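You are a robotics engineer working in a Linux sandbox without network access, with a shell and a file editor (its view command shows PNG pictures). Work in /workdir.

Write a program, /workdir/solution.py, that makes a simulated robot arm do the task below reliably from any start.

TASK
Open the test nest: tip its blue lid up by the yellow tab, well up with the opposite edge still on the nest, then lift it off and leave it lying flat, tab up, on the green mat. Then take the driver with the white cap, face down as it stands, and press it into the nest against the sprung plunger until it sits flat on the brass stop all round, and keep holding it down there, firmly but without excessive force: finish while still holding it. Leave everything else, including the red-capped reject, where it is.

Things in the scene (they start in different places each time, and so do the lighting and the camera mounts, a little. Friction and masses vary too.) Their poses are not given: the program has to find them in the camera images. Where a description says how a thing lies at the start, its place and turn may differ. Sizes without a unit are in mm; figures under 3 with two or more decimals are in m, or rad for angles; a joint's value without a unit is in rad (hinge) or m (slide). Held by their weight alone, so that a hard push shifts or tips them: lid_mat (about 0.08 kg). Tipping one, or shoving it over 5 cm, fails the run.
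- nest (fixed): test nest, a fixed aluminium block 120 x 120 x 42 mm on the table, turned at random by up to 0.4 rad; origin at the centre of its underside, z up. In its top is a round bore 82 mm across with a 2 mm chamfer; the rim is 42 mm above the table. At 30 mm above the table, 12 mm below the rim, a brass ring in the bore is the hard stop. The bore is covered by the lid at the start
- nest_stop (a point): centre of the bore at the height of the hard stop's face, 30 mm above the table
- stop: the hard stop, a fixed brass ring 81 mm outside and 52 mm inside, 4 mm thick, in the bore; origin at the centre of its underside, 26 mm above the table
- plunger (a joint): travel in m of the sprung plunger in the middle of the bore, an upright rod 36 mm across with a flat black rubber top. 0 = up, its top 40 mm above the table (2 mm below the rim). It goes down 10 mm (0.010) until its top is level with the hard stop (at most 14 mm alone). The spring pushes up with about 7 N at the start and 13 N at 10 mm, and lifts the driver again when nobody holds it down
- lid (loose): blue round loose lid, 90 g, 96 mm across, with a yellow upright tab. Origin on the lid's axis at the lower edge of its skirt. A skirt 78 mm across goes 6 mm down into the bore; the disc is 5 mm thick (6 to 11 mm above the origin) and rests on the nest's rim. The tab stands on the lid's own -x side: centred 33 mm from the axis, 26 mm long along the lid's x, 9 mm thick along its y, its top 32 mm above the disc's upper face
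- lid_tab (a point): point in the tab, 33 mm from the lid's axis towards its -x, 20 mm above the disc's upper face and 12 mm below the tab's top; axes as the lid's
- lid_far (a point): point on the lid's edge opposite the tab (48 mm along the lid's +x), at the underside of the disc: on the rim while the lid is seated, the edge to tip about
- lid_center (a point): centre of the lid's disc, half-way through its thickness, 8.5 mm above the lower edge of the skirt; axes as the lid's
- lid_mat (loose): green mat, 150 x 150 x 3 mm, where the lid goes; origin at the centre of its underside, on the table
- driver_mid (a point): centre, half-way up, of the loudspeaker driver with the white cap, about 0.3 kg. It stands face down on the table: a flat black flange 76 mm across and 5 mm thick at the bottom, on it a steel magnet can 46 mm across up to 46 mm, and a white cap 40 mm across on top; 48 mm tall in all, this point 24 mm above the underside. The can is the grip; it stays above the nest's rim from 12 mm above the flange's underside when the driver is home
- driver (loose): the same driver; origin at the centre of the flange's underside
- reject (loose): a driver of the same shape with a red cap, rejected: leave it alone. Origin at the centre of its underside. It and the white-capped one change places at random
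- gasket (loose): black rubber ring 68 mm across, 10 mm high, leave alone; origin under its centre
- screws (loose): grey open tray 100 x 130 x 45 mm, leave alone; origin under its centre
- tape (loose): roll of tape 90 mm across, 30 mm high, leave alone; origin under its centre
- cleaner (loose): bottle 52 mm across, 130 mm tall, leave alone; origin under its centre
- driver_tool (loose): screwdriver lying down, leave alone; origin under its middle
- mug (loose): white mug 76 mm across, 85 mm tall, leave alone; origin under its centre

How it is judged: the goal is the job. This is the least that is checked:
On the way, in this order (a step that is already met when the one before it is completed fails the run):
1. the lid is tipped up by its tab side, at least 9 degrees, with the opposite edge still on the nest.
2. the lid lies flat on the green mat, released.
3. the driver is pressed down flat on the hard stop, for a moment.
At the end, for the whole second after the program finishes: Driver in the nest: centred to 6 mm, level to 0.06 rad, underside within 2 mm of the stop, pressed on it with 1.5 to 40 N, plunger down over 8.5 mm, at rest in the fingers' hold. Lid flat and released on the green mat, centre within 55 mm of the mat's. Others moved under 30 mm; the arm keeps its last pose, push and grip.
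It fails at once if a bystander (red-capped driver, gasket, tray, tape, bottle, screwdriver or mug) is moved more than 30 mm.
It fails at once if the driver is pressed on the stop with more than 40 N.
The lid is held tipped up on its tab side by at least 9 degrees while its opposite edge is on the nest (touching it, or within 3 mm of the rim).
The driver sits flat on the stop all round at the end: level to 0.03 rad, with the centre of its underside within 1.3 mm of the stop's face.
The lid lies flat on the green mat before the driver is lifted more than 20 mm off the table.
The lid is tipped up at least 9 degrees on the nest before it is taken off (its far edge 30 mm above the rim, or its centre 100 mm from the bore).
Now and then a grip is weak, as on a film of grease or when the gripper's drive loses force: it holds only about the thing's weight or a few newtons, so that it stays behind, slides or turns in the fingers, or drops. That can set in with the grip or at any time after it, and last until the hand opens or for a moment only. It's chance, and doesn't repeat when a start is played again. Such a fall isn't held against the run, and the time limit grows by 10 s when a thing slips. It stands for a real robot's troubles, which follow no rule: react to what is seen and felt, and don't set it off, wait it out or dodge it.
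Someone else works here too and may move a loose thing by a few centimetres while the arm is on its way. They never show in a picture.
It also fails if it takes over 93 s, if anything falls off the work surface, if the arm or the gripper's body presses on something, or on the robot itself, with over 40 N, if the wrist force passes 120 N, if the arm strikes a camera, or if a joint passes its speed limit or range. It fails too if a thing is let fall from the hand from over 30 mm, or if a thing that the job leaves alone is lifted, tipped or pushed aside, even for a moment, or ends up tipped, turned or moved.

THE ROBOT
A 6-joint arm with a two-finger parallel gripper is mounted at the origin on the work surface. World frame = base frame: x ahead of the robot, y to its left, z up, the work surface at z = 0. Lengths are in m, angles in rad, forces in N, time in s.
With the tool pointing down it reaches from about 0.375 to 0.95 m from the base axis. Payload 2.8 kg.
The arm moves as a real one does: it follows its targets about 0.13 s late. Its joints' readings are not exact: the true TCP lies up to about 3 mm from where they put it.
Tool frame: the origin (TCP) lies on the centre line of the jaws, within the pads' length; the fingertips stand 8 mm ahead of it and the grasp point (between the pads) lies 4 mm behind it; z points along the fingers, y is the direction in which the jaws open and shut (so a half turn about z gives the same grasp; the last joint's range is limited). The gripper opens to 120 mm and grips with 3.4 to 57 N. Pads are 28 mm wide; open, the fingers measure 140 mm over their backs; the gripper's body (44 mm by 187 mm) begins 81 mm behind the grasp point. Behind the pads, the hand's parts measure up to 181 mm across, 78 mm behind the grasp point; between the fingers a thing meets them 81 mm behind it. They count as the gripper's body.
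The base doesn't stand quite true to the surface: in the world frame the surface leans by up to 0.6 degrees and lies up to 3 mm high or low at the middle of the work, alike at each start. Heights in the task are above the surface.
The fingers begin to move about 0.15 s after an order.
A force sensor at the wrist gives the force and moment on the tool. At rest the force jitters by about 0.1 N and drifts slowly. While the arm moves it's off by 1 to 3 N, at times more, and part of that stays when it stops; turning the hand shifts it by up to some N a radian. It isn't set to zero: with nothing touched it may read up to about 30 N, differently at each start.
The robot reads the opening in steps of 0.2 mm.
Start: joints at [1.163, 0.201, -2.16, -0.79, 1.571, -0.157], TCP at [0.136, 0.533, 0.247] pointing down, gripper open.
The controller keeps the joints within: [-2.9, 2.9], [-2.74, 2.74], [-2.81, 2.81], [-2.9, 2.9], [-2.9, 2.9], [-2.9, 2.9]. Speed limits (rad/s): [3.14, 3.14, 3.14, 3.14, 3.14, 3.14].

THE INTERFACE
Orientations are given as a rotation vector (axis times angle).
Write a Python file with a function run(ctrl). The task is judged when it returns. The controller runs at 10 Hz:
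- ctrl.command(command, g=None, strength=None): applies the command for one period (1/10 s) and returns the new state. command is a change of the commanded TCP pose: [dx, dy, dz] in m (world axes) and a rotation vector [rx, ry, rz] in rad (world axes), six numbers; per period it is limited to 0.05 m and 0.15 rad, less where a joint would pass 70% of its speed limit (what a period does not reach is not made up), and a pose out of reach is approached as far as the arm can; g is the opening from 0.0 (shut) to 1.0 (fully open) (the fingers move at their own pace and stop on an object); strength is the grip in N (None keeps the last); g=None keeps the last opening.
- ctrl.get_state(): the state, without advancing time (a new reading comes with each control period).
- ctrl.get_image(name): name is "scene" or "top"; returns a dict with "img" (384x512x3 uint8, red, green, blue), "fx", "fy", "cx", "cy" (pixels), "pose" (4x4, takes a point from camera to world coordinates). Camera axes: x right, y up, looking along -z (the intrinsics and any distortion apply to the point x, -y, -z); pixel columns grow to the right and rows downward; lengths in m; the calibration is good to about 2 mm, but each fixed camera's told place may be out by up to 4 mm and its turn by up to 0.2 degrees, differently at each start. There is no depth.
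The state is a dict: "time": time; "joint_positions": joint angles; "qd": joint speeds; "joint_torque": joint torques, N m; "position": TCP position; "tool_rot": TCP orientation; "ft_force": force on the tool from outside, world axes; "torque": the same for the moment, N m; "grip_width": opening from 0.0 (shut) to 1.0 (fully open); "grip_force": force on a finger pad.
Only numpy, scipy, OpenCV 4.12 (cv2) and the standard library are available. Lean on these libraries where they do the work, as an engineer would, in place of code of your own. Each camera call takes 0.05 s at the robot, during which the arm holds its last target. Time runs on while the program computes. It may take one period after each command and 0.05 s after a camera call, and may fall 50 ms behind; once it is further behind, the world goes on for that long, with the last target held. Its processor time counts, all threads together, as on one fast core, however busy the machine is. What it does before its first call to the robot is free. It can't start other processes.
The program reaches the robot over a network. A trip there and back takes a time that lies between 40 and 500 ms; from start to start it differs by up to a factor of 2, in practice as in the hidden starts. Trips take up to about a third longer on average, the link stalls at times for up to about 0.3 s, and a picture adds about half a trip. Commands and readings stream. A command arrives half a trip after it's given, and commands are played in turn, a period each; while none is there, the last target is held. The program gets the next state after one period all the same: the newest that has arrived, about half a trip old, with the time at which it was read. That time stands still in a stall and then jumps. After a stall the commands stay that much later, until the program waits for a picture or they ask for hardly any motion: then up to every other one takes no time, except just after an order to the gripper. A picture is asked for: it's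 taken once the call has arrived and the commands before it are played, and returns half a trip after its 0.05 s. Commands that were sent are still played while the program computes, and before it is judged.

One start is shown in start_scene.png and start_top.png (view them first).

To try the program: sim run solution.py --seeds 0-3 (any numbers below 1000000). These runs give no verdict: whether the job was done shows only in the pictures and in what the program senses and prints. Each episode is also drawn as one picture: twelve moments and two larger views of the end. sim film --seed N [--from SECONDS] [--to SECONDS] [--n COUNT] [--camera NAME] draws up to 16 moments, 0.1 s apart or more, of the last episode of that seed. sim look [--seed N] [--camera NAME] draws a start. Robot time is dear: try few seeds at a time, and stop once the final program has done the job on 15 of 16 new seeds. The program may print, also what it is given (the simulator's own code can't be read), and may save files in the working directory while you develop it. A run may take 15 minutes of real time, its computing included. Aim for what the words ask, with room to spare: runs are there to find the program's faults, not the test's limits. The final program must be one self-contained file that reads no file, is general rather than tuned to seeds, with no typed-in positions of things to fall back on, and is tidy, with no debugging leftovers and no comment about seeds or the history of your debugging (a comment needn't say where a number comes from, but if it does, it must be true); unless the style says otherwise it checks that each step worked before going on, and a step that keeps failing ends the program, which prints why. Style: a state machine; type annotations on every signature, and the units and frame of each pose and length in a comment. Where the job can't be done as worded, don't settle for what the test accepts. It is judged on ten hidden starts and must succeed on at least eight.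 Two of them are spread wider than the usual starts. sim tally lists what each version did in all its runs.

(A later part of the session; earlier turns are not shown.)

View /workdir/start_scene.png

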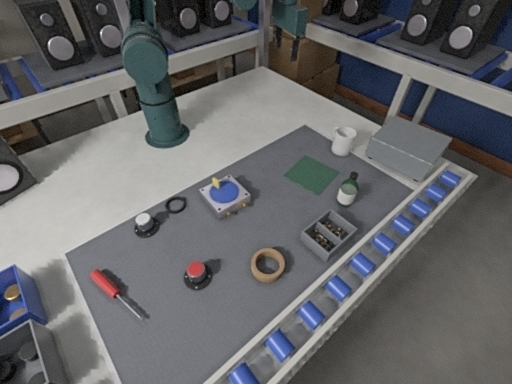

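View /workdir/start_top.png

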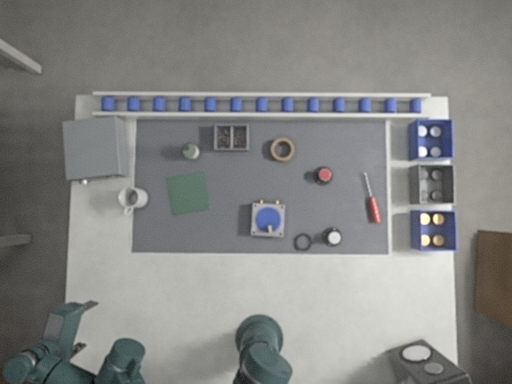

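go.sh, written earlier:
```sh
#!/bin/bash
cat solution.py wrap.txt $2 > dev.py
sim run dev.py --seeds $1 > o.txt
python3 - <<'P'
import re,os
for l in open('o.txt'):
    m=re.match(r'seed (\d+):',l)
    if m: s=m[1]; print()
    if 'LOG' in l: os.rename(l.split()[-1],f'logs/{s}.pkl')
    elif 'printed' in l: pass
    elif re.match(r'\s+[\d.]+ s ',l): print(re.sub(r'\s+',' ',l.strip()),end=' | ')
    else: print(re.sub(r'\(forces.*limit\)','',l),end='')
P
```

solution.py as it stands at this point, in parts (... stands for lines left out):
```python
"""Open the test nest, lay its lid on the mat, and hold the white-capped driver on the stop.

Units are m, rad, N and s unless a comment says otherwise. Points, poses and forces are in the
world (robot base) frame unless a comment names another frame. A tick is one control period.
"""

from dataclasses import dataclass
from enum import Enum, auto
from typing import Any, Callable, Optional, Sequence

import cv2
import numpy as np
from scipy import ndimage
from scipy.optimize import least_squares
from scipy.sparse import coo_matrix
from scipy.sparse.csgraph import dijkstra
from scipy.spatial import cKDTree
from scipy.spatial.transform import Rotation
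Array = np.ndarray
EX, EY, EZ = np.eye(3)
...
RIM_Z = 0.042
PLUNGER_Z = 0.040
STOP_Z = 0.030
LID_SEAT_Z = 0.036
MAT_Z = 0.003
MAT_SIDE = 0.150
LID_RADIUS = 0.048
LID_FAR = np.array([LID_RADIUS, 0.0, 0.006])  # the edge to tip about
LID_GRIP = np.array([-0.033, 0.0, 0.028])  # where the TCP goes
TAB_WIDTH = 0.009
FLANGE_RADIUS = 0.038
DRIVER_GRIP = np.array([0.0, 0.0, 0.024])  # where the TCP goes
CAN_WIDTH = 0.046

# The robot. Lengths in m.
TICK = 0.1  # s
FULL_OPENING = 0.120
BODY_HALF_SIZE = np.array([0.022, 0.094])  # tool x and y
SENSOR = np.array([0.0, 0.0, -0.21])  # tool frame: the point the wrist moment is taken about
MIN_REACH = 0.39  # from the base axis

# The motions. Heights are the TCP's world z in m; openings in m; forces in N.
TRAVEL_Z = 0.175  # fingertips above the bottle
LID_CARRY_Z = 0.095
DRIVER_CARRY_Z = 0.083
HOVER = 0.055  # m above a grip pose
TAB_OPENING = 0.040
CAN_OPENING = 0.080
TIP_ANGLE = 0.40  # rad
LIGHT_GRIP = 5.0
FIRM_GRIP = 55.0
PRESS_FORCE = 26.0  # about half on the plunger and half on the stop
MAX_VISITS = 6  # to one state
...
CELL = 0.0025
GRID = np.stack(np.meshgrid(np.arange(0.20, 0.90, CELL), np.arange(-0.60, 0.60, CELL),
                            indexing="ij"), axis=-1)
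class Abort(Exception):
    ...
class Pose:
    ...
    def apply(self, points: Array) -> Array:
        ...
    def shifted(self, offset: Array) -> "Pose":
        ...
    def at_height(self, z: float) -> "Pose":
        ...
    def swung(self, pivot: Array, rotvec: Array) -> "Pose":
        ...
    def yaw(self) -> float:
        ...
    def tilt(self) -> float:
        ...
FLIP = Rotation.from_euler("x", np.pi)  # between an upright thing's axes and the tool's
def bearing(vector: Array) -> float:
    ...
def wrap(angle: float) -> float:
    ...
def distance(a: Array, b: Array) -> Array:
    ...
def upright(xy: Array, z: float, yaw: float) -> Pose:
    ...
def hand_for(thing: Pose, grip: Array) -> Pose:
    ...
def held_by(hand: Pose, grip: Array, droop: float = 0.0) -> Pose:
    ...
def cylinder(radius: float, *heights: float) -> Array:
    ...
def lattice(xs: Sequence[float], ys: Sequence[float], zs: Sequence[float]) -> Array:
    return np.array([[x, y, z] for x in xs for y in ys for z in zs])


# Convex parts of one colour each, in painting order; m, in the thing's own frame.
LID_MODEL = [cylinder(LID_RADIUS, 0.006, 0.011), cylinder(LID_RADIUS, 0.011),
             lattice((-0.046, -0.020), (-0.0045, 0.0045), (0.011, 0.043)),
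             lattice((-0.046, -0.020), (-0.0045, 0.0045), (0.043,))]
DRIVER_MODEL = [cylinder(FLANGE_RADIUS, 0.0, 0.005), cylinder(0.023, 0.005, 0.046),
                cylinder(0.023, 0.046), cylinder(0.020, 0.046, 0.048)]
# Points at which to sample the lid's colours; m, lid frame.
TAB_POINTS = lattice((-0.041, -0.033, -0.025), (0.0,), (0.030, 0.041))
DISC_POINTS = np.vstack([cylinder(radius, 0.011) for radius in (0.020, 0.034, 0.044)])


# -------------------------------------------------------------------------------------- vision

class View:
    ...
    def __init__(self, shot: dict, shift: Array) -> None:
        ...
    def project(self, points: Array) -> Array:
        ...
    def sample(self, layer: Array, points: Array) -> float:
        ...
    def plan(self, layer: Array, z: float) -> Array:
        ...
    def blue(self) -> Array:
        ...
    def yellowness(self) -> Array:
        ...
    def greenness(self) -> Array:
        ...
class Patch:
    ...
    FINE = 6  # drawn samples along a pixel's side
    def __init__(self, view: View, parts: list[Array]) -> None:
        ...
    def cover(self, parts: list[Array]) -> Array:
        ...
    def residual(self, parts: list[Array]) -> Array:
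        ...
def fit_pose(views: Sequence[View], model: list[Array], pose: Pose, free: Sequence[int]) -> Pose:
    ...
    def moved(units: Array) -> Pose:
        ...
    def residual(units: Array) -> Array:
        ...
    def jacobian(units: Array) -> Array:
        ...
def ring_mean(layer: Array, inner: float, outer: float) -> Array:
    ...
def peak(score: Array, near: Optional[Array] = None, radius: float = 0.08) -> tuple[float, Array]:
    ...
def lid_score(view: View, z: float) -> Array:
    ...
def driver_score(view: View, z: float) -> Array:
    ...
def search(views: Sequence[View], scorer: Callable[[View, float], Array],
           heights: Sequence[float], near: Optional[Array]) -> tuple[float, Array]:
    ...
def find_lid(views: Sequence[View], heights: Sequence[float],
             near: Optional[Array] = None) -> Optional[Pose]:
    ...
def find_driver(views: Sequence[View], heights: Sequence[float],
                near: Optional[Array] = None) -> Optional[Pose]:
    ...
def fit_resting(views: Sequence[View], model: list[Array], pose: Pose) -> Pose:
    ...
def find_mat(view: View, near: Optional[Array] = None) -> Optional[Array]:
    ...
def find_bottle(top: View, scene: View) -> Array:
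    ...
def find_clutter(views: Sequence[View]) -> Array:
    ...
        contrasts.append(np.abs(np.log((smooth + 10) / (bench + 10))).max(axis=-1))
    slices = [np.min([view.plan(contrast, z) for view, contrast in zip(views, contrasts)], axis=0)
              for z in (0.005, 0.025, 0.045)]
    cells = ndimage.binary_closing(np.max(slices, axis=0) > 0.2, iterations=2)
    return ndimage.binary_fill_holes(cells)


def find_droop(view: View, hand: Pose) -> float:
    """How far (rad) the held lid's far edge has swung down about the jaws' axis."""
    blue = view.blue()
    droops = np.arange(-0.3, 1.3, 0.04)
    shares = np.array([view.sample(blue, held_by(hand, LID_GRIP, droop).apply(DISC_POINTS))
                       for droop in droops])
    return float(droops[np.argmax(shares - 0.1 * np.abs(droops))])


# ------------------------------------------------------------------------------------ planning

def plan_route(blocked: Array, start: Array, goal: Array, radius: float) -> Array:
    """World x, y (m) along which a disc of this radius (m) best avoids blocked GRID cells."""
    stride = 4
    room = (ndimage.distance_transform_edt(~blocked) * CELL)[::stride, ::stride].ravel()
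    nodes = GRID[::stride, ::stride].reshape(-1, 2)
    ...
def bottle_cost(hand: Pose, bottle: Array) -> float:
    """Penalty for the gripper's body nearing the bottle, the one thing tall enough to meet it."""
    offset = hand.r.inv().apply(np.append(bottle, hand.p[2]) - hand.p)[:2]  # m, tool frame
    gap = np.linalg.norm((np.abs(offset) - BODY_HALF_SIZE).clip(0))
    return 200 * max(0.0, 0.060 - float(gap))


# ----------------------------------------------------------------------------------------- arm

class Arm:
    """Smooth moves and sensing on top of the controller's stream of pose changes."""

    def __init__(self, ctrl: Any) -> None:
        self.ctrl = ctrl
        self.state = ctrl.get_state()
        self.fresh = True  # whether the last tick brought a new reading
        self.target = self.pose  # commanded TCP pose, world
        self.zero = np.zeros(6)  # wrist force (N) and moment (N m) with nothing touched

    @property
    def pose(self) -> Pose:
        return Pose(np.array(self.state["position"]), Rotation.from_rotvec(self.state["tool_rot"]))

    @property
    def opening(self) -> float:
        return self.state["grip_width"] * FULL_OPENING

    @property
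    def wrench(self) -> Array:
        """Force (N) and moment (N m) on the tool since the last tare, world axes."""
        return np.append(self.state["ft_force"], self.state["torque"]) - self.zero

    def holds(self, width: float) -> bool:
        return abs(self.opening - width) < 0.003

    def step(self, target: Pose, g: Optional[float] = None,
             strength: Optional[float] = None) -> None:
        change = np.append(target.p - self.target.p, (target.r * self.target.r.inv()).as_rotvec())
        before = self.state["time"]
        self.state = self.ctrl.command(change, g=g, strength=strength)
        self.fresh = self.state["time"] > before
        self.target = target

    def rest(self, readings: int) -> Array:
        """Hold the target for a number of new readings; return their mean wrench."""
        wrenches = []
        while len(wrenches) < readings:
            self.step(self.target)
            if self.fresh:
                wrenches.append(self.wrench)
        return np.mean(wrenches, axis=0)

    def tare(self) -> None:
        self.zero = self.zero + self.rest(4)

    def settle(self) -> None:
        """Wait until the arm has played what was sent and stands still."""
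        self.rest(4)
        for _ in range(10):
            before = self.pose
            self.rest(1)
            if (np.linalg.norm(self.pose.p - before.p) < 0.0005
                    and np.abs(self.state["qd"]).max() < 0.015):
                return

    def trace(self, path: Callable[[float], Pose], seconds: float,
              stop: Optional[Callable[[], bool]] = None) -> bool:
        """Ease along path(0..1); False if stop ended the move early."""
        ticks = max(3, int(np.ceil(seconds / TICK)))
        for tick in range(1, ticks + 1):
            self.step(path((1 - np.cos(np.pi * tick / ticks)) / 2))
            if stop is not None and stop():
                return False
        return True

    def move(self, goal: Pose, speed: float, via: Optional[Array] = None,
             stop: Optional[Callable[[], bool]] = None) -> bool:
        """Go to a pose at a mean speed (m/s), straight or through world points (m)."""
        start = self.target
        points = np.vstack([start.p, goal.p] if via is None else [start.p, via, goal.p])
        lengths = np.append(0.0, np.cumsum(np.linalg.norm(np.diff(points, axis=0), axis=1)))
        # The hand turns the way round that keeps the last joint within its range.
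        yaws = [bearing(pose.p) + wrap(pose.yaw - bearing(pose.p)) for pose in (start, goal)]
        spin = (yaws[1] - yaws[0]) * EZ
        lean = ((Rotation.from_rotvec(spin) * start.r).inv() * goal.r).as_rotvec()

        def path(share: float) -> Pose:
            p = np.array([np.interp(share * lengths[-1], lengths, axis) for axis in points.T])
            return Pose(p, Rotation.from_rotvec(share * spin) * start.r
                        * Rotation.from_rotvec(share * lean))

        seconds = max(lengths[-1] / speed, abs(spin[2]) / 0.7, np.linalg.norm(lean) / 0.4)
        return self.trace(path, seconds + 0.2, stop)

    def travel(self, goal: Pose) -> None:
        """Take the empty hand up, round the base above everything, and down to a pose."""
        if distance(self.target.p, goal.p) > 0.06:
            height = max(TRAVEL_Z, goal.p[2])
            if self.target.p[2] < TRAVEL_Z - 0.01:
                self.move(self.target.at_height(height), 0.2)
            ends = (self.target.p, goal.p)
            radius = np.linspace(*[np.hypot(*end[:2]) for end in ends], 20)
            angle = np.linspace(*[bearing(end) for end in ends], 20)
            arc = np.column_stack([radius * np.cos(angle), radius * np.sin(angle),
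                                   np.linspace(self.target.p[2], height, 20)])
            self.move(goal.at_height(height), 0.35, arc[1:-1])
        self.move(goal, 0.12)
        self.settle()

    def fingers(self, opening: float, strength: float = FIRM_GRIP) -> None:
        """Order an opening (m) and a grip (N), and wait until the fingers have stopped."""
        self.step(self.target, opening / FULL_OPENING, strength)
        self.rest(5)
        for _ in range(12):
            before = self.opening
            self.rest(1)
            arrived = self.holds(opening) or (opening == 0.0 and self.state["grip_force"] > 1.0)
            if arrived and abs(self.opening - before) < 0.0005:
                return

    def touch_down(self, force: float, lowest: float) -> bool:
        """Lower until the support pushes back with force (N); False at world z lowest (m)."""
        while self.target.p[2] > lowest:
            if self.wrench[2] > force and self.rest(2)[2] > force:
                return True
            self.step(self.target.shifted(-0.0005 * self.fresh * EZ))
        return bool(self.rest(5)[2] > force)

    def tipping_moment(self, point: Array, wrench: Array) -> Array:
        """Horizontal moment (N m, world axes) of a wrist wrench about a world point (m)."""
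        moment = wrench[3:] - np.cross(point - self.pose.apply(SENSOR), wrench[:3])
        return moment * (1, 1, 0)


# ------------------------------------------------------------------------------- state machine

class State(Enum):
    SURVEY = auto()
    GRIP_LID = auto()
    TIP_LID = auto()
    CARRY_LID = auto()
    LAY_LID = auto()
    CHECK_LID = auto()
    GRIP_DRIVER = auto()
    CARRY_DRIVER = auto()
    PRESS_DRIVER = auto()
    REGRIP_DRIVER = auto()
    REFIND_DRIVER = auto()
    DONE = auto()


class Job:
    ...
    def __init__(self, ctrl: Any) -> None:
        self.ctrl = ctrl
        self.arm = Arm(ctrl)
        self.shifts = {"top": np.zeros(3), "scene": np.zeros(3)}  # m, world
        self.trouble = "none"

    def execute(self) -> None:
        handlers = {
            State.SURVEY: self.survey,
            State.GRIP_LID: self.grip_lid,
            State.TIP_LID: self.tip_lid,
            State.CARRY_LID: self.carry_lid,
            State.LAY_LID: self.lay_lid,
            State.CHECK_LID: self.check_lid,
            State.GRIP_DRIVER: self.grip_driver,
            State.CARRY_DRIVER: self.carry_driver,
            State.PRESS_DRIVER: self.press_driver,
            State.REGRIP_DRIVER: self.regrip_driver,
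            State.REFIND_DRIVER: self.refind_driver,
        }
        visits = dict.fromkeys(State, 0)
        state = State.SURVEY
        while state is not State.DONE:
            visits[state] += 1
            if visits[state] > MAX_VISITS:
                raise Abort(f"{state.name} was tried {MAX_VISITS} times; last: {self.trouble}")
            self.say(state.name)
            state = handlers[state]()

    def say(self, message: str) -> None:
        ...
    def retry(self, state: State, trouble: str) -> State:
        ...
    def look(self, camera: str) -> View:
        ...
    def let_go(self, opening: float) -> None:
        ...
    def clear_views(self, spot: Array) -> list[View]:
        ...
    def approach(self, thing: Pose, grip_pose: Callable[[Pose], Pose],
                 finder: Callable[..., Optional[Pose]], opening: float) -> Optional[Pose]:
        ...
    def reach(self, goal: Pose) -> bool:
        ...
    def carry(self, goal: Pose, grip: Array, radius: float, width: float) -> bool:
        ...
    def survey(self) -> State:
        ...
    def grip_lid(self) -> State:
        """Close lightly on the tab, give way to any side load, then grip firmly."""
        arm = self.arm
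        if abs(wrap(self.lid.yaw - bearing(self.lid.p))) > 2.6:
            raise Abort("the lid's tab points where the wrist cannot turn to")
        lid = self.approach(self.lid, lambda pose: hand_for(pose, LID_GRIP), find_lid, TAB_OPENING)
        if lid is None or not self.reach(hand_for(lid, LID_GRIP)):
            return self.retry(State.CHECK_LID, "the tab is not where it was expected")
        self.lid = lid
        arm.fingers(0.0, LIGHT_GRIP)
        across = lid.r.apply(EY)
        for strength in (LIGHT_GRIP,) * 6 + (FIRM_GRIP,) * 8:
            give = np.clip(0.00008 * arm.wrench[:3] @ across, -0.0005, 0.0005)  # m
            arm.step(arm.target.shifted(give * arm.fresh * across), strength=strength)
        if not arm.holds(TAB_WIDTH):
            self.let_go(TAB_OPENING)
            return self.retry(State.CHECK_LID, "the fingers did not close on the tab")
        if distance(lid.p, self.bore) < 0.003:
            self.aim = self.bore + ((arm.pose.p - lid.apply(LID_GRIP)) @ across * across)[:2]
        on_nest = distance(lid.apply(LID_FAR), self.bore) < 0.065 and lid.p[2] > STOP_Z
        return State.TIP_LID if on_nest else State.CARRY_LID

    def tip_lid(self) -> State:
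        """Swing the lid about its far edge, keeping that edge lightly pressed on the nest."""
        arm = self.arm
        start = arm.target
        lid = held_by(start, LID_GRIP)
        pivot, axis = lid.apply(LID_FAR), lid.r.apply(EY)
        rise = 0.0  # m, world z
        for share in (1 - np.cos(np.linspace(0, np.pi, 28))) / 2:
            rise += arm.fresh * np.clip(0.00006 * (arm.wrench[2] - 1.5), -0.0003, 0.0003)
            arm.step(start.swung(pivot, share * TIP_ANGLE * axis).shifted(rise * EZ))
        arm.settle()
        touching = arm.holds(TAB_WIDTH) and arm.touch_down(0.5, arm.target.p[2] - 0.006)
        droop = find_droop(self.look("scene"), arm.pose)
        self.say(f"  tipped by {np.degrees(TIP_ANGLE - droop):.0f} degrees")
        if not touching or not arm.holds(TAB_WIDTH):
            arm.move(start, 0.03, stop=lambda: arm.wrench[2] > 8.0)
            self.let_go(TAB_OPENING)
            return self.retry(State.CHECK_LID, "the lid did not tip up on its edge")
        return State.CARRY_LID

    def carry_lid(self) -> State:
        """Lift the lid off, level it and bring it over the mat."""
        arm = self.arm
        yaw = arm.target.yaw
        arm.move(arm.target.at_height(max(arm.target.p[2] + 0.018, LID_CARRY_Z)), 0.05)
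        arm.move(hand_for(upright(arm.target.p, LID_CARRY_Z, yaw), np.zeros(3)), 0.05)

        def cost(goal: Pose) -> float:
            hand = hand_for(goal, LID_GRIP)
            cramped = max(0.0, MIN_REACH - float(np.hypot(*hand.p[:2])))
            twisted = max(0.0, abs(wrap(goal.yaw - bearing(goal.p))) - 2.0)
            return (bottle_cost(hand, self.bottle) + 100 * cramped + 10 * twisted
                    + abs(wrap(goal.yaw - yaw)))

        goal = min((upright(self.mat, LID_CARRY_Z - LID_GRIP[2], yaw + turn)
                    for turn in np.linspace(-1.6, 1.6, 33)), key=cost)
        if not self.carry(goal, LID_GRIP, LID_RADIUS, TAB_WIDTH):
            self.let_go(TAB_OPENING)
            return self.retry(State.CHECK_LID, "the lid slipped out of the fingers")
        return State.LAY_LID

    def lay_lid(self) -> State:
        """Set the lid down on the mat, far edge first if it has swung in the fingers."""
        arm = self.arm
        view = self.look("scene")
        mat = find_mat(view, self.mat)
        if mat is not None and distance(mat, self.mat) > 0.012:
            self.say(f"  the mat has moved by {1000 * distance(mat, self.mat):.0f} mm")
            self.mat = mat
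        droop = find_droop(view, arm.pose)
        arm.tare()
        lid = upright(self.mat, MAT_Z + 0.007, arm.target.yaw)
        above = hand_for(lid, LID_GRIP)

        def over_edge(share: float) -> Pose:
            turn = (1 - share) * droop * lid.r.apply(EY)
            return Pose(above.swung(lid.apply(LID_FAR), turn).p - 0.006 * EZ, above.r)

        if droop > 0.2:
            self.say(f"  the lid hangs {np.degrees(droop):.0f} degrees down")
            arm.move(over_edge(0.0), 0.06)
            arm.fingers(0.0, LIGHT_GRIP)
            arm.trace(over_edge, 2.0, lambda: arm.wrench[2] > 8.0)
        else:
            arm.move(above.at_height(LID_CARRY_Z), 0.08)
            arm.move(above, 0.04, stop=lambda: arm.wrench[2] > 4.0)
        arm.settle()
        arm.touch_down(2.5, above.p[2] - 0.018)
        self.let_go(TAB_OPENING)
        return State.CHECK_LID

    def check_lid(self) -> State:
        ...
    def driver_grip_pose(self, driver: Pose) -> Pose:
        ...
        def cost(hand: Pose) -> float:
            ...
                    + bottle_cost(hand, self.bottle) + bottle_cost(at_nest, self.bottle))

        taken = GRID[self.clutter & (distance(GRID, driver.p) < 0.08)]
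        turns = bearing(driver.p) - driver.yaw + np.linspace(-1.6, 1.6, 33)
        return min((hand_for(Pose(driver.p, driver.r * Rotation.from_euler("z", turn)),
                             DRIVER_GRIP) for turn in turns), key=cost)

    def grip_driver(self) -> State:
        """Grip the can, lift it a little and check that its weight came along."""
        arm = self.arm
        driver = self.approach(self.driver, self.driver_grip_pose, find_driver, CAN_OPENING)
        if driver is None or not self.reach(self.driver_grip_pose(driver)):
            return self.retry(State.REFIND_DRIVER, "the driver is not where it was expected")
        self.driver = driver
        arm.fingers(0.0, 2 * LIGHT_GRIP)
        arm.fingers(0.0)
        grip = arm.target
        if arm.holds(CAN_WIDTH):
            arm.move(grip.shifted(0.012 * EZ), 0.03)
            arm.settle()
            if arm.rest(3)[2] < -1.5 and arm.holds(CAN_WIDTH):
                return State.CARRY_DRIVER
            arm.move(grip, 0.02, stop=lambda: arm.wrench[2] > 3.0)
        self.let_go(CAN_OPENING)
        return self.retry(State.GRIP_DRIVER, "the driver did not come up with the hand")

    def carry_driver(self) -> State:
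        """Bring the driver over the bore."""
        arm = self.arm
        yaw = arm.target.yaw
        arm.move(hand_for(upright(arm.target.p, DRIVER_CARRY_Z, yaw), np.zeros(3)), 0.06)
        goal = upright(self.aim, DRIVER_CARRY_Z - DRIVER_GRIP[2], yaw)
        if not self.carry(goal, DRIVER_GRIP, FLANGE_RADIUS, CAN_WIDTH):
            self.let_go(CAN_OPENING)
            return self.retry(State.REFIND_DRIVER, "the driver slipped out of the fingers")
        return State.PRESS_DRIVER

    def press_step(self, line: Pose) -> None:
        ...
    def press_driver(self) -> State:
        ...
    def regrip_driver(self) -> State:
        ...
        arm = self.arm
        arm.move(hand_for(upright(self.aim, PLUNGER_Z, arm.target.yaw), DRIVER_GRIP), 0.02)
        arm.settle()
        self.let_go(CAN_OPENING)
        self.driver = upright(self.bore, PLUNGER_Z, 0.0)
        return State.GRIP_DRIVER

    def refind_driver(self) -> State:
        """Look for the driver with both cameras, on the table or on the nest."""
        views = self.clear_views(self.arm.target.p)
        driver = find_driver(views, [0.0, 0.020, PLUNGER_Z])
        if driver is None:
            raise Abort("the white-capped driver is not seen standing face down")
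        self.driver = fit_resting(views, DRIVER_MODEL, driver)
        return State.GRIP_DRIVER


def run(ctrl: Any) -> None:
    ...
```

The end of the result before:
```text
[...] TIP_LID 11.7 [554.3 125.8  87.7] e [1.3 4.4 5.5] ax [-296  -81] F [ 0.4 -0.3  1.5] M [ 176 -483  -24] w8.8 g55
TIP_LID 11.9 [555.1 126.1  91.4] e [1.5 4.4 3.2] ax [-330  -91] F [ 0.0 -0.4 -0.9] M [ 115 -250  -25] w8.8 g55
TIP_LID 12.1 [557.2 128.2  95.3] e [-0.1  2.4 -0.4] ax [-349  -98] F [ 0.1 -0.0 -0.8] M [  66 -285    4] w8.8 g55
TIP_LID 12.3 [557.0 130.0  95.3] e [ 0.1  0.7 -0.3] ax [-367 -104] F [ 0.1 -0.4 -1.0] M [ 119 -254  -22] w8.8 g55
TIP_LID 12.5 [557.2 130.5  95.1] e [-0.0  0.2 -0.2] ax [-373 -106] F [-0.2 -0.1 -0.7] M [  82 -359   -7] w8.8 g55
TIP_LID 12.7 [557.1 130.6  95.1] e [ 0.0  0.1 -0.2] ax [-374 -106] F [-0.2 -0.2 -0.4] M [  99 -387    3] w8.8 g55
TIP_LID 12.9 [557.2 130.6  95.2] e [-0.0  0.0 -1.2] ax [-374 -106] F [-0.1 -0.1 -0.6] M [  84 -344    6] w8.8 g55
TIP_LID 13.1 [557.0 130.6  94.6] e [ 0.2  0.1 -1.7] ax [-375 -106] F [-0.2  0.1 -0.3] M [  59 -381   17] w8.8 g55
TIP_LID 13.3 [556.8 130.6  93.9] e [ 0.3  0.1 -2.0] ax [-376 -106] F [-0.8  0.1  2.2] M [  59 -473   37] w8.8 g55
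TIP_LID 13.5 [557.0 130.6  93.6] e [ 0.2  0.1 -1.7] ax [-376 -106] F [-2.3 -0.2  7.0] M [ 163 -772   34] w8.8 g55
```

```bash
cd /workdir; cat > ims.py <<'E'
import pickle,sys
from solution import *
T=[]
for k in sys.argv[1:]:
    log,imgs,info=pickle.load(open(f'logs/{k}.pkl','rb')); t=[]
    for tag,n,s,im in imgs[2:10]:
        v=View(im,np.zeros(3)); p=s['position']-[0,0,.03]
        if tag=='CHECK_LID': p=np.r_[info['mat'],0]
        u=v.project(p); c=cv2.resize(cv2.getRectSubPix(im['img'],(100,100),tuple(np.round(u)+.5)),None,fx=2,fy=2,interpolation=cv2.INTER_CUBIC)
        cv2.putText(c,f"{k} {tag} {s['time']:.0f}",(2,12),0,.4,(255,255,0)); t.append(c)
    T.append(np.hstack(t+[t[0]*0]*(8-len(t))))
cv2.imwrite('a.png',np.vstack(T)[...,::-1])
E
python3 ims.py 0 1
```

View /workdir/a.png

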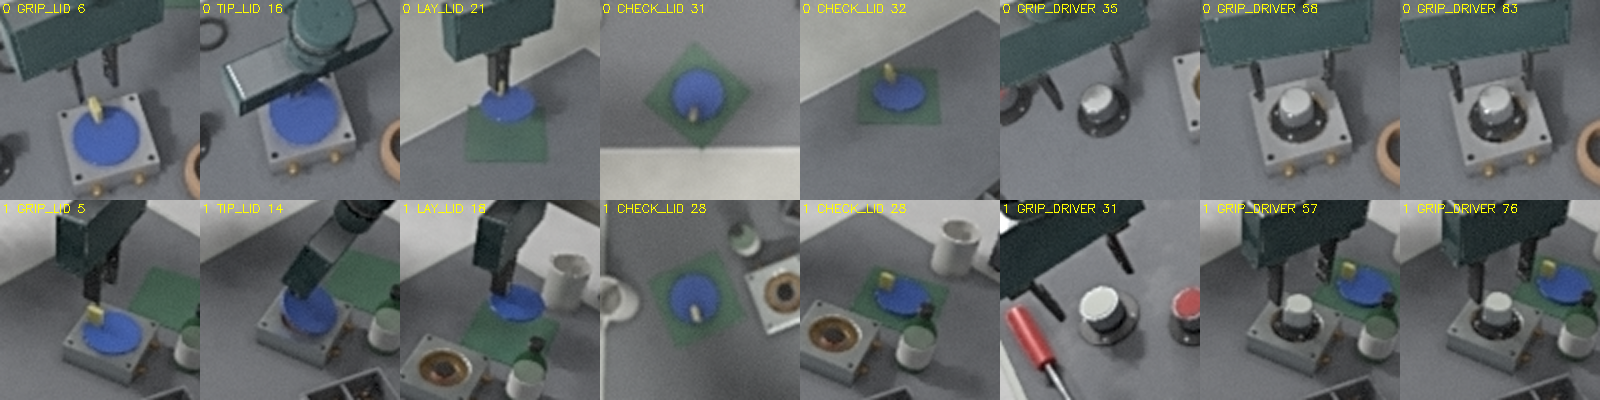

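```bash
cd /workdir; cat > ed.py <<'E'
s=open('solution.py').read()
def rep(a,b):
    global s
    assert s.count(a)==1,(s.count(a),a)
    s=s.replace(a,b)
def block(a,b,new):
    global s
    i=s.index(a); j=s.index(b,i); s=s[:i]+new+s[j:]
def save(): open('solution.py','w').write(s)
E
python3 - <<'E'
from ed import *
rep("from dataclasses","from collections import deque\nfrom dataclasses")
rep("""SENSOR = np.array([0.0, 0.0, -0.21])""","""BEND_OUT = 0.00036  # m that the TCP gives away from the base per N of downward push
BEND_PITCH = 0.0012  # rad that the tool pitches outward per N of downward push
SENSOR = np.array([0.0, 0.0, -0.21])""")
rep("DRIVER_CARRY_Z = 0.083","DRIVER_CARRY_Z = 0.090")
block("def find_droop","# ------------------------------------------------------------------------------------ planning",'''def find_lid_angle(view: View, pose_at: Callable[[float], Pose], expected: float) -> float:
    """The angle (rad) whose world pose of the lid best covers the blue in the picture.

    Lid that is not seen as blue costs little, as the hand may hide it.
    """
    evidence = view.blue() - 0.1

    def score(angle: float) -> float:
        pixels = view.project(pose_at(angle).apply(LID_MODEL[0]))
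        disc = np.zeros(evidence.shape, np.uint8)
        cv2.fillConvexPoly(disc, cv2.convexHull(np.round(pixels * 16).astype(np.int32)), 1, shift=4)
        return float(evidence[disc > 0].sum()) * (1 - 0.15 * abs(angle - expected))

    return max(np.arange(0.0, 1.3, 0.04), key=score)


''')
block("# Points at which to sample","\n\n# ---","""# Points at which to sample the tab's colour; m, lid frame.
TAB_POINTS = lattice((-0.041, -0.033, -0.025), (0.0,), (0.030, 0.041))
""")
rep("""with nothing touched

""","""with nothing touched
        self.recent = deque([self.wrench], maxlen=10)  # the latest wrist readings, not zeroed

""")
rep("""        self.target = target

""","""        self.target = target
        if self.fresh:
            self.recent.append(self.wrench + self.zero)

""")
block("    def rest(","    def settle(",'''    def rest(self, readings: int) -> None:
        """Hold the target for a number of new readings."""
        while readings > 0:
            self.step(self.target)
            readings -= self.fresh

    def mean_wrench(self, readings: int) -> Array:
        return np.mean(list(self.recent)[-readings:], axis=0) - self.zero

    def tare(self, readings: int = 3) -> None:
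        self.zero = self.zero + self.mean_wrench(readings)

''')
block("    def touch_down(","    def tipping_moment(",'''    def touch_down(self, force: float, lowest: float) -> bool:
        """Lower until the support pushes back with force (N); False at world z lowest (m)."""
        while self.target.p[2] > lowest:
            if self.wrench[2] > force:
                self.step(self.target.shifted(0.0005 * EZ))  # takes back some of the overrun
                self.rest(2)
                if self.mean_wrench(2)[2] > force:
                    return True
                self.step(self.target.shifted(-0.0005 * EZ))
            self.step(self.target.shifted(-0.0004 * self.fresh * EZ))
        self.rest(5)
        return bool(self.mean_wrench(2)[2] > force)

    def yield_sideways(self, strength: float, ticks: int) -> None:
        """Grip with strength (N) while giving way to any load along the jaws' axis."""
        across = self.target.r.apply(EY)
        for _ in range(ticks):
            give = np.clip(0.00008 * self.wrench[:3] @ across, -0.0005, 0.0005)  # m
            self.step(self.target.shifted(give * self.fresh * across), strength=strength)

    def braced(self, pose: Pose, load: float) -> Pose:
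        """The target that keeps the TCP on a world pose's x, y and tilt under a push (N)."""
        shoulder = Rotation.from_euler("z", self.state["joint_positions"][0])
        return (pose.swung(pose.p, BEND_PITCH * load * shoulder.apply(EY))
                .shifted(-BEND_OUT * load * shoulder.apply(EX)))

''')
block("        across = lid.r.apply(EY)\n        for strength","        if not arm.holds(TAB_WIDTH):","""        arm.yield_sideways(LIGHT_GRIP, 3)
        arm.yield_sideways(FIRM_GRIP, 7)
""")
rep("""< 0.003:
            self.aim""","""< 0.003:
            across = lid.r.apply(EY)
            self.aim""")
block("        rise = 0.0","    def carry_lid",'''        rise = 0.0  # m, world z
        for phase in np.linspace(0, np.pi, 28):
            rise += arm.fresh * np.clip(0.00002 * (arm.wrench[2] - 2.0), -0.0002, 0.0002)
            lead = 0.002 * min(1.0, 2 * np.sin(phase))  # m; the shoulder lags behind the wrist
            angle = TIP_ANGLE * (1 - np.cos(phase)) / 2
            arm.step(start.swung(pivot, angle * axis).shifted((rise + lead) * EZ))
        arm.settle()
        touching = arm.holds(TAB_WIDTH) and arm.touch_down(0.3, arm.target.p[2] - 0.008)
        edge = self.lid.apply(LID_FAR)
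        tipped = find_lid_angle(self.look("scene"), lambda turn: self.lid.swung(edge, turn * axis),
                                TIP_ANGLE)
        if not touching or not arm.holds(TAB_WIDTH) or tipped < TIP_ANGLE / 2:
            if arm.holds(TAB_WIDTH):
                arm.move(start, 0.02, stop=lambda: arm.wrench[2] > 15.0)
            self.let_go(TAB_OPENING)
            return self.retry(State.CHECK_LID, "the lid did not tip up on its edge")
        self.say(f"  tipped by about {np.degrees(tipped):.0f} degrees, far edge on the nest")
        return State.CARRY_LID

''')
rep("droop = find_droop(view, arm.pose)","droop = find_lid_angle(view, lambda turn: held_by(arm.pose, LID_GRIP, turn), 0.0)")
rep("MAT_Z + 0.007","MAT_Z + 0.005")
rep("- 0.006 * EZ, above.r)","- 0.005 * EZ, above.r)")
rep("""            arm.move(above.at_height(LID_CARRY_Z), 0.08)
            arm.move(above, 0.04, stop=lambda: arm.wrench[2] > 4.0)""","""            arm.move(above, 0.04, above.p + 0.040 * EZ, lambda: arm.wrench[2] > 4.0)""")
rep("arm.touch_down(2.5, above.p[2] - 0.018)","arm.touch_down(2.0, above.p[2] - 0.014)")
block("    def grip_driver(","    def carry_driver(",'''    def grip_driver(self) -> State:
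        """Put the open fingers round the can."""
        driver = self.approach(self.driver, self.driver_grip_pose, find_driver, CAN_OPENING)
        if driver is None or not self.reach(self.driver_grip_pose(driver)):
            return self.retry(State.REFIND_DRIVER, "the driver is not where it was expected")
        self.driver = driver
        return State.LIFT_DRIVER

    def lift_driver(self) -> State:
        """Close on the can, lift it a little and check that its weight came along."""
        arm = self.arm
        arm.fingers(0.0, 2 * LIGHT_GRIP)
        arm.yield_sideways(FIRM_GRIP, 3)
        grip = arm.target
        if arm.holds(CAN_WIDTH):
            arm.move(grip.shifted(0.010 * EZ), 0.03)
            arm.settle()
            if arm.mean_wrench(3)[2] < -1.3 and arm.holds(CAN_WIDTH):
                return State.CARRY_DRIVER
            arm.move(grip, 0.02, stop=lambda: arm.wrench[2] > 3.0)
        self.let_go(CAN_OPENING)
        return self.retry(State.GRIP_DRIVER, "the driver did not come up with the hand")

''')
rep("    CARRY_DRIVER = auto()","    LIFT_DRIVER = auto()\n    CARRY_DRIVER = auto()")
rep("    REGRIP_DRIVER = auto()","    HOLD_DRIVER = auto()\n    REGRIP_DRIVER = auto()")
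rep("            State.CARRY_DRIVER: ","            State.LIFT_DRIVER: self.lift_driver,\n            State.CARRY_DRIVER: ")
rep("            State.REGRIP_DRIVER: ","            State.HOLD_DRIVER: self.hold_driver,\n            State.REGRIP_DRIVER: ")
block("    def carry_driver(","    def refind_driver(",'''    def over_bore(self, z: float) -> Pose:
        """World TCP pose with the held driver's underside on the bore's axis at height z (m)."""
        return hand_for(upright(self.aim, z, self.arm.target.yaw), DRIVER_GRIP)

    def carry_driver(self) -> State:
        """Bring the driver over the bore."""
        arm = self.arm
        if distance(arm.target.p, self.aim) < 0.010:
            return State.PRESS_DRIVER
        yaw = arm.target.yaw
        arm.move(hand_for(upright(arm.target.p, DRIVER_CARRY_Z, yaw), np.zeros(3)), 0.07)
        goal = upright(self.aim, DRIVER_CARRY_Z - DRIVER_GRIP[2], yaw)
        if not self.carry(goal, DRIVER_GRIP, FLANGE_RADIUS, CAN_WIDTH):
            return self.driver_lost()
        return State.PRESS_DRIVER

    def driver_lost(self) -> State:
        self.let_go(CAN_OPENING)
        return self.retry(State.REFIND_DRIVER, "the driver slipped out of the fingers")

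    def press_driver(self) -> State:
        """Push the plunger down to the stop; if the flange lands on the rim, aim off from it."""
        arm = self.arm
        home = self.over_bore(STOP_Z)
        line = self.over_bore(RIM_Z + 0.006)
        if not arm.move(line, 0.018, stop=lambda: arm.wrench[2] > 2.0):
            line = line.at_height(arm.pose.p[2] + 0.004)  # the driver hangs low in the fingers
            arm.move(line, 0.1)
        arm.settle()
        arm.rest(2)
        arm.tare(5)
        sprung_z = None  # the TCP's world z (m) as the plunger's preload was taken up
        load = 0.0  # N that the arm is braced for; it only rises, so it cannot oscillate
        while arm.wrench[2] < PRESS_FORCE - 3.0:
            force, z = arm.wrench[2], arm.pose.p[2]
            if sprung_z is None and force > 5.0:
                sprung_z = z
            self.stroke = 0.0 if sprung_z is None else sprung_z - z
            if not arm.holds(CAN_WIDTH):
                return self.driver_lost()
            if z < home.p[2] - 0.007 or force < 0.7 * load - 2.0:
                return self.retry(State.REGRIP_DRIVER, "the driver slid in the fingers")
            if force > 12.0 + 1500 * self.stroke and self.stroke < 0.006:
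                away = np.cross(self.flange_moment(3), EZ)[:2]
                self.aim = self.aim + 0.0035 * away / np.linalg.norm(away)
                arm.move(home.at_height(z + 0.006), 0.03)
                arm.settle()
                return self.retry(State.PRESS_DRIVER, "the flange landed on the rim")
            if arm.fresh:
                load += np.clip(force - load, 0.0, 1.5)
                line = line.shifted(-np.interp(force, (10.0, 14.0), (0.0006, 0.0002)) * EZ)
            arm.step(arm.braced(line, load))
        arm.move(arm.braced(line, PRESS_FORCE), 0.005)
        return State.HOLD_DRIVER

    def flange_moment(self, readings: int) -> Array:
        """Tipping moment (N m, world axes) about the centre of the held driver's underside."""
        arm = self.arm
        return arm.tipping_moment(held_by(arm.pose, DRIVER_GRIP).p, arm.mean_wrench(readings))

    def hold_driver(self) -> State:
        """Trim the push, and check that the driver stays put, flat on the stop."""
        arm = self.arm
        stop_z = arm.pose.p[2]
        for _ in range(6):
            arm.rest(8)
            force = arm.mean_wrench(3)[2]
            if force < 15.0 or arm.pose.p[2] < stop_z - 0.002 or not arm.holds(CAN_WIDTH):
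                return self.retry(State.REGRIP_DRIVER, "the driver slid in the fingers")
            if abs(force - PRESS_FORCE) < 4.0:
                off_centre = np.linalg.norm(self.flange_moment(5)) / force
                self.say(f"  on the stop after {1000 * self.stroke:.1f} mm of spring, pushed with "
                         f"{force:.1f} N, {1000 * off_centre:.0f} mm off centre")
                return State.DONE
            arm.step(arm.target.shifted(0.00015 * (force - PRESS_FORCE) * EZ))
        return self.retry(State.REGRIP_DRIVER, "the pressing force did not settle")

    def regrip_driver(self) -> State:
        """Let the plunger lift the driver, and open the fingers for a new hold on it there."""
        arm = self.arm
        line = self.over_bore(STOP_Z).at_height(arm.pose.p[2])
        arm.move(line, 0.02)
        while arm.wrench[2] > 4.0 and line.p[2] < DRIVER_CARRY_Z:
            line = line.shifted(0.0008 * arm.fresh * EZ)
            arm.step(line)
        arm.fingers(CAN_OPENING)
        self.driver = upright(self.bore, PLUNGER_Z, 0.0)
        if not self.reach(self.over_bore(PLUNGER_Z)):
            return self.driver_lost()
        return State.LIFT_DRIVER

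''')
rep("""        self.trouble = "none"
""","""        self.stroke = 0.0  # m that the driver has gone down against the spring
        self.trouble = "none"
""")
save()
E
./go.sh 0-3
```

```text

seed 0: ran (48.51 s, 1.04 s of it while the program computed)
  peaks : {'wrist_N': 24.97, 'joint_speed': 0.3}
0.0 s SURVEY | 0.0 s GRIP_LID | 9.0 s TIP_LID | 12.7 s tipped by about 21 degrees, far edge on the nest | 12.7 s CARRY_LID | 18.3 s LAY_LID | 24.6 s CHECK_LID | 27.6 s the lid lies 6 mm from the mat's centre, 8 mm high, tilted by 0.00 rad | 27.6 s GRIP_DRIVER | 33.5 s LIFT_DRIVER | 35.9 s CARRY_DRIVER | 38.7 s PRESS_DRIVER | 46.1 s HOLD_DRIVER | 46.9 s on the stop after 10.0 mm of spring, pushed with 27.9 N, 7 mm off centre | 46.9 s done: holding the driver on the stop | 
seed 1: ran (67.42 s, 1.47 s of it while the program computed)
  peaks : {'wrist_N': 31.31, 'joint_speed': 0.35}
0.0 s SURVEY | 0.0 s GRIP_LID | 8.5 s TIP_LID | 12.1 s tipped by about 23 degrees, far edge on the nest | 12.1 s CARRY_LID | 16.1 s LAY_LID | 22.2 s CHECK_LID | 25.3 s the lid lies 2 mm from the mat's centre, 3 mm high, tilted by 0.00 rad | 25.3 s GRIP_DRIVER | 30.9 s LIFT_DRIVER | 33.0 s CARRY_DRIVER | 38.1 s PRESS_DRIVER | 45.6 s HOLD_DRIVER | 51.0 s the pressing force did not settle | 51.0 s REGRIP_DRIVER | 55.6 s LIFT_DRIVER | 57.7 s CARRY_DRIVER | 57.7 s PRESS_DRIVER | 64.2 s HOLD_DRIVER | 65.9 s on the stop after 9.9 mm of spring, pushed with 24.4 N, 15 mm off centre | 65.9 s done: holding the driver on the stop | 
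seed 2: ran (71.57 s, 1.5 s of it while the program computed)
  peaks : {'wrist_N': 34.93, 'joint_speed': 0.39}; upsets: ['lid_mat was moved 19 mm at 18.4 s']
0.0 s SURVEY | 0.0 s GRIP_LID | 10.3 s TIP_LID | 14.8 s tipped by about 23 degrees, far edge on the nest | 14.8 s CARRY_LID | 20.2 s LAY_LID | 20.2 s the mat has moved by 19 mm | 27.2 s CHECK_LID | 30.1 s the lid lies 3 mm from the mat's centre, 3 mm high, tilted by 0.00 rad | 30.1 s GRIP_DRIVER | 36.2 s LIFT_DRIVER | 38.6 s CARRY_DRIVER | 42.1 s the driver slipped out of the fingers | 42.1 s REFIND_DRIVER | 45.1 s GRIP_DRIVER | 52.5 s LIFT_DRIVER | 54.8 s CARRY_DRIVER | 57.9 s PRESS_DRIVER | 64.6 s HOLD_DRIVER | 69.9 s on the stop after 9.7 mm of spring, pushed with 30.0 N, 10 mm off centre | 69.9 s done: holding the driver on the stop | 
seed 3: ran (90.5 s, 1.07 s of it while the program computed)
  peaks : {'wrist_N': 37.56, 'joint_speed': 0.31}; upsets: ['lid_mat was moved 25 mm at 2.7 s']
0.0 s SURVEY | 0.0 s GRIP_LID | 8.8 s TIP_LID | 12.9 s tipped by about 23 degrees, far edge on the nest | 12.9 s CARRY_LID | 18.3 s LAY_LID | 18.3 s the mat has moved by 22 mm | 25.0 s CHECK_LID | 27.9 s the lid lies 9 mm from the mat's centre, 1 mm high, tilted by 0.00 rad | 27.9 s GRIP_DRIVER | 33.9 s LIFT_DRIVER | 36.0 s CARRY_DRIVER | 38.9 s PRESS_DRIVER | 46.3 s HOLD_DRIVER | 51.7 s the pressing force did not settle | 51.7 s REGRIP_DRIVER | 56.3 s LIFT_DRIVER | 58.4 s CARRY_DRIVER | 58.4 s PRESS_DRIVER | 64.8 s HOLD_DRIVER | 70.4 s the pressing force did not settle | 70.4 s REGRIP_DRIVER | 75.0 s LIFT_DRIVER | 77.1 s CARRY_DRIVER | 77.1 s PRESS_DRIVER | 83.4 s HOLD_DRIVER | 89.0 s on the stop after 10.0 mm of spring, pushed with 28.5 N, 14 mm off centre | 89.0 s done: holding the driver on the stop | seed 0 drawn, picture: /workdir/pics/film_23_0.png
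seed 1 drawn, picture: /workdir/pics/film_23_1.png
seed 2 drawn, picture: /workdir/pics/film_23_2.png
seed 3 drawn, picture: /workdir/pics/film_23_3.png
4 run
```

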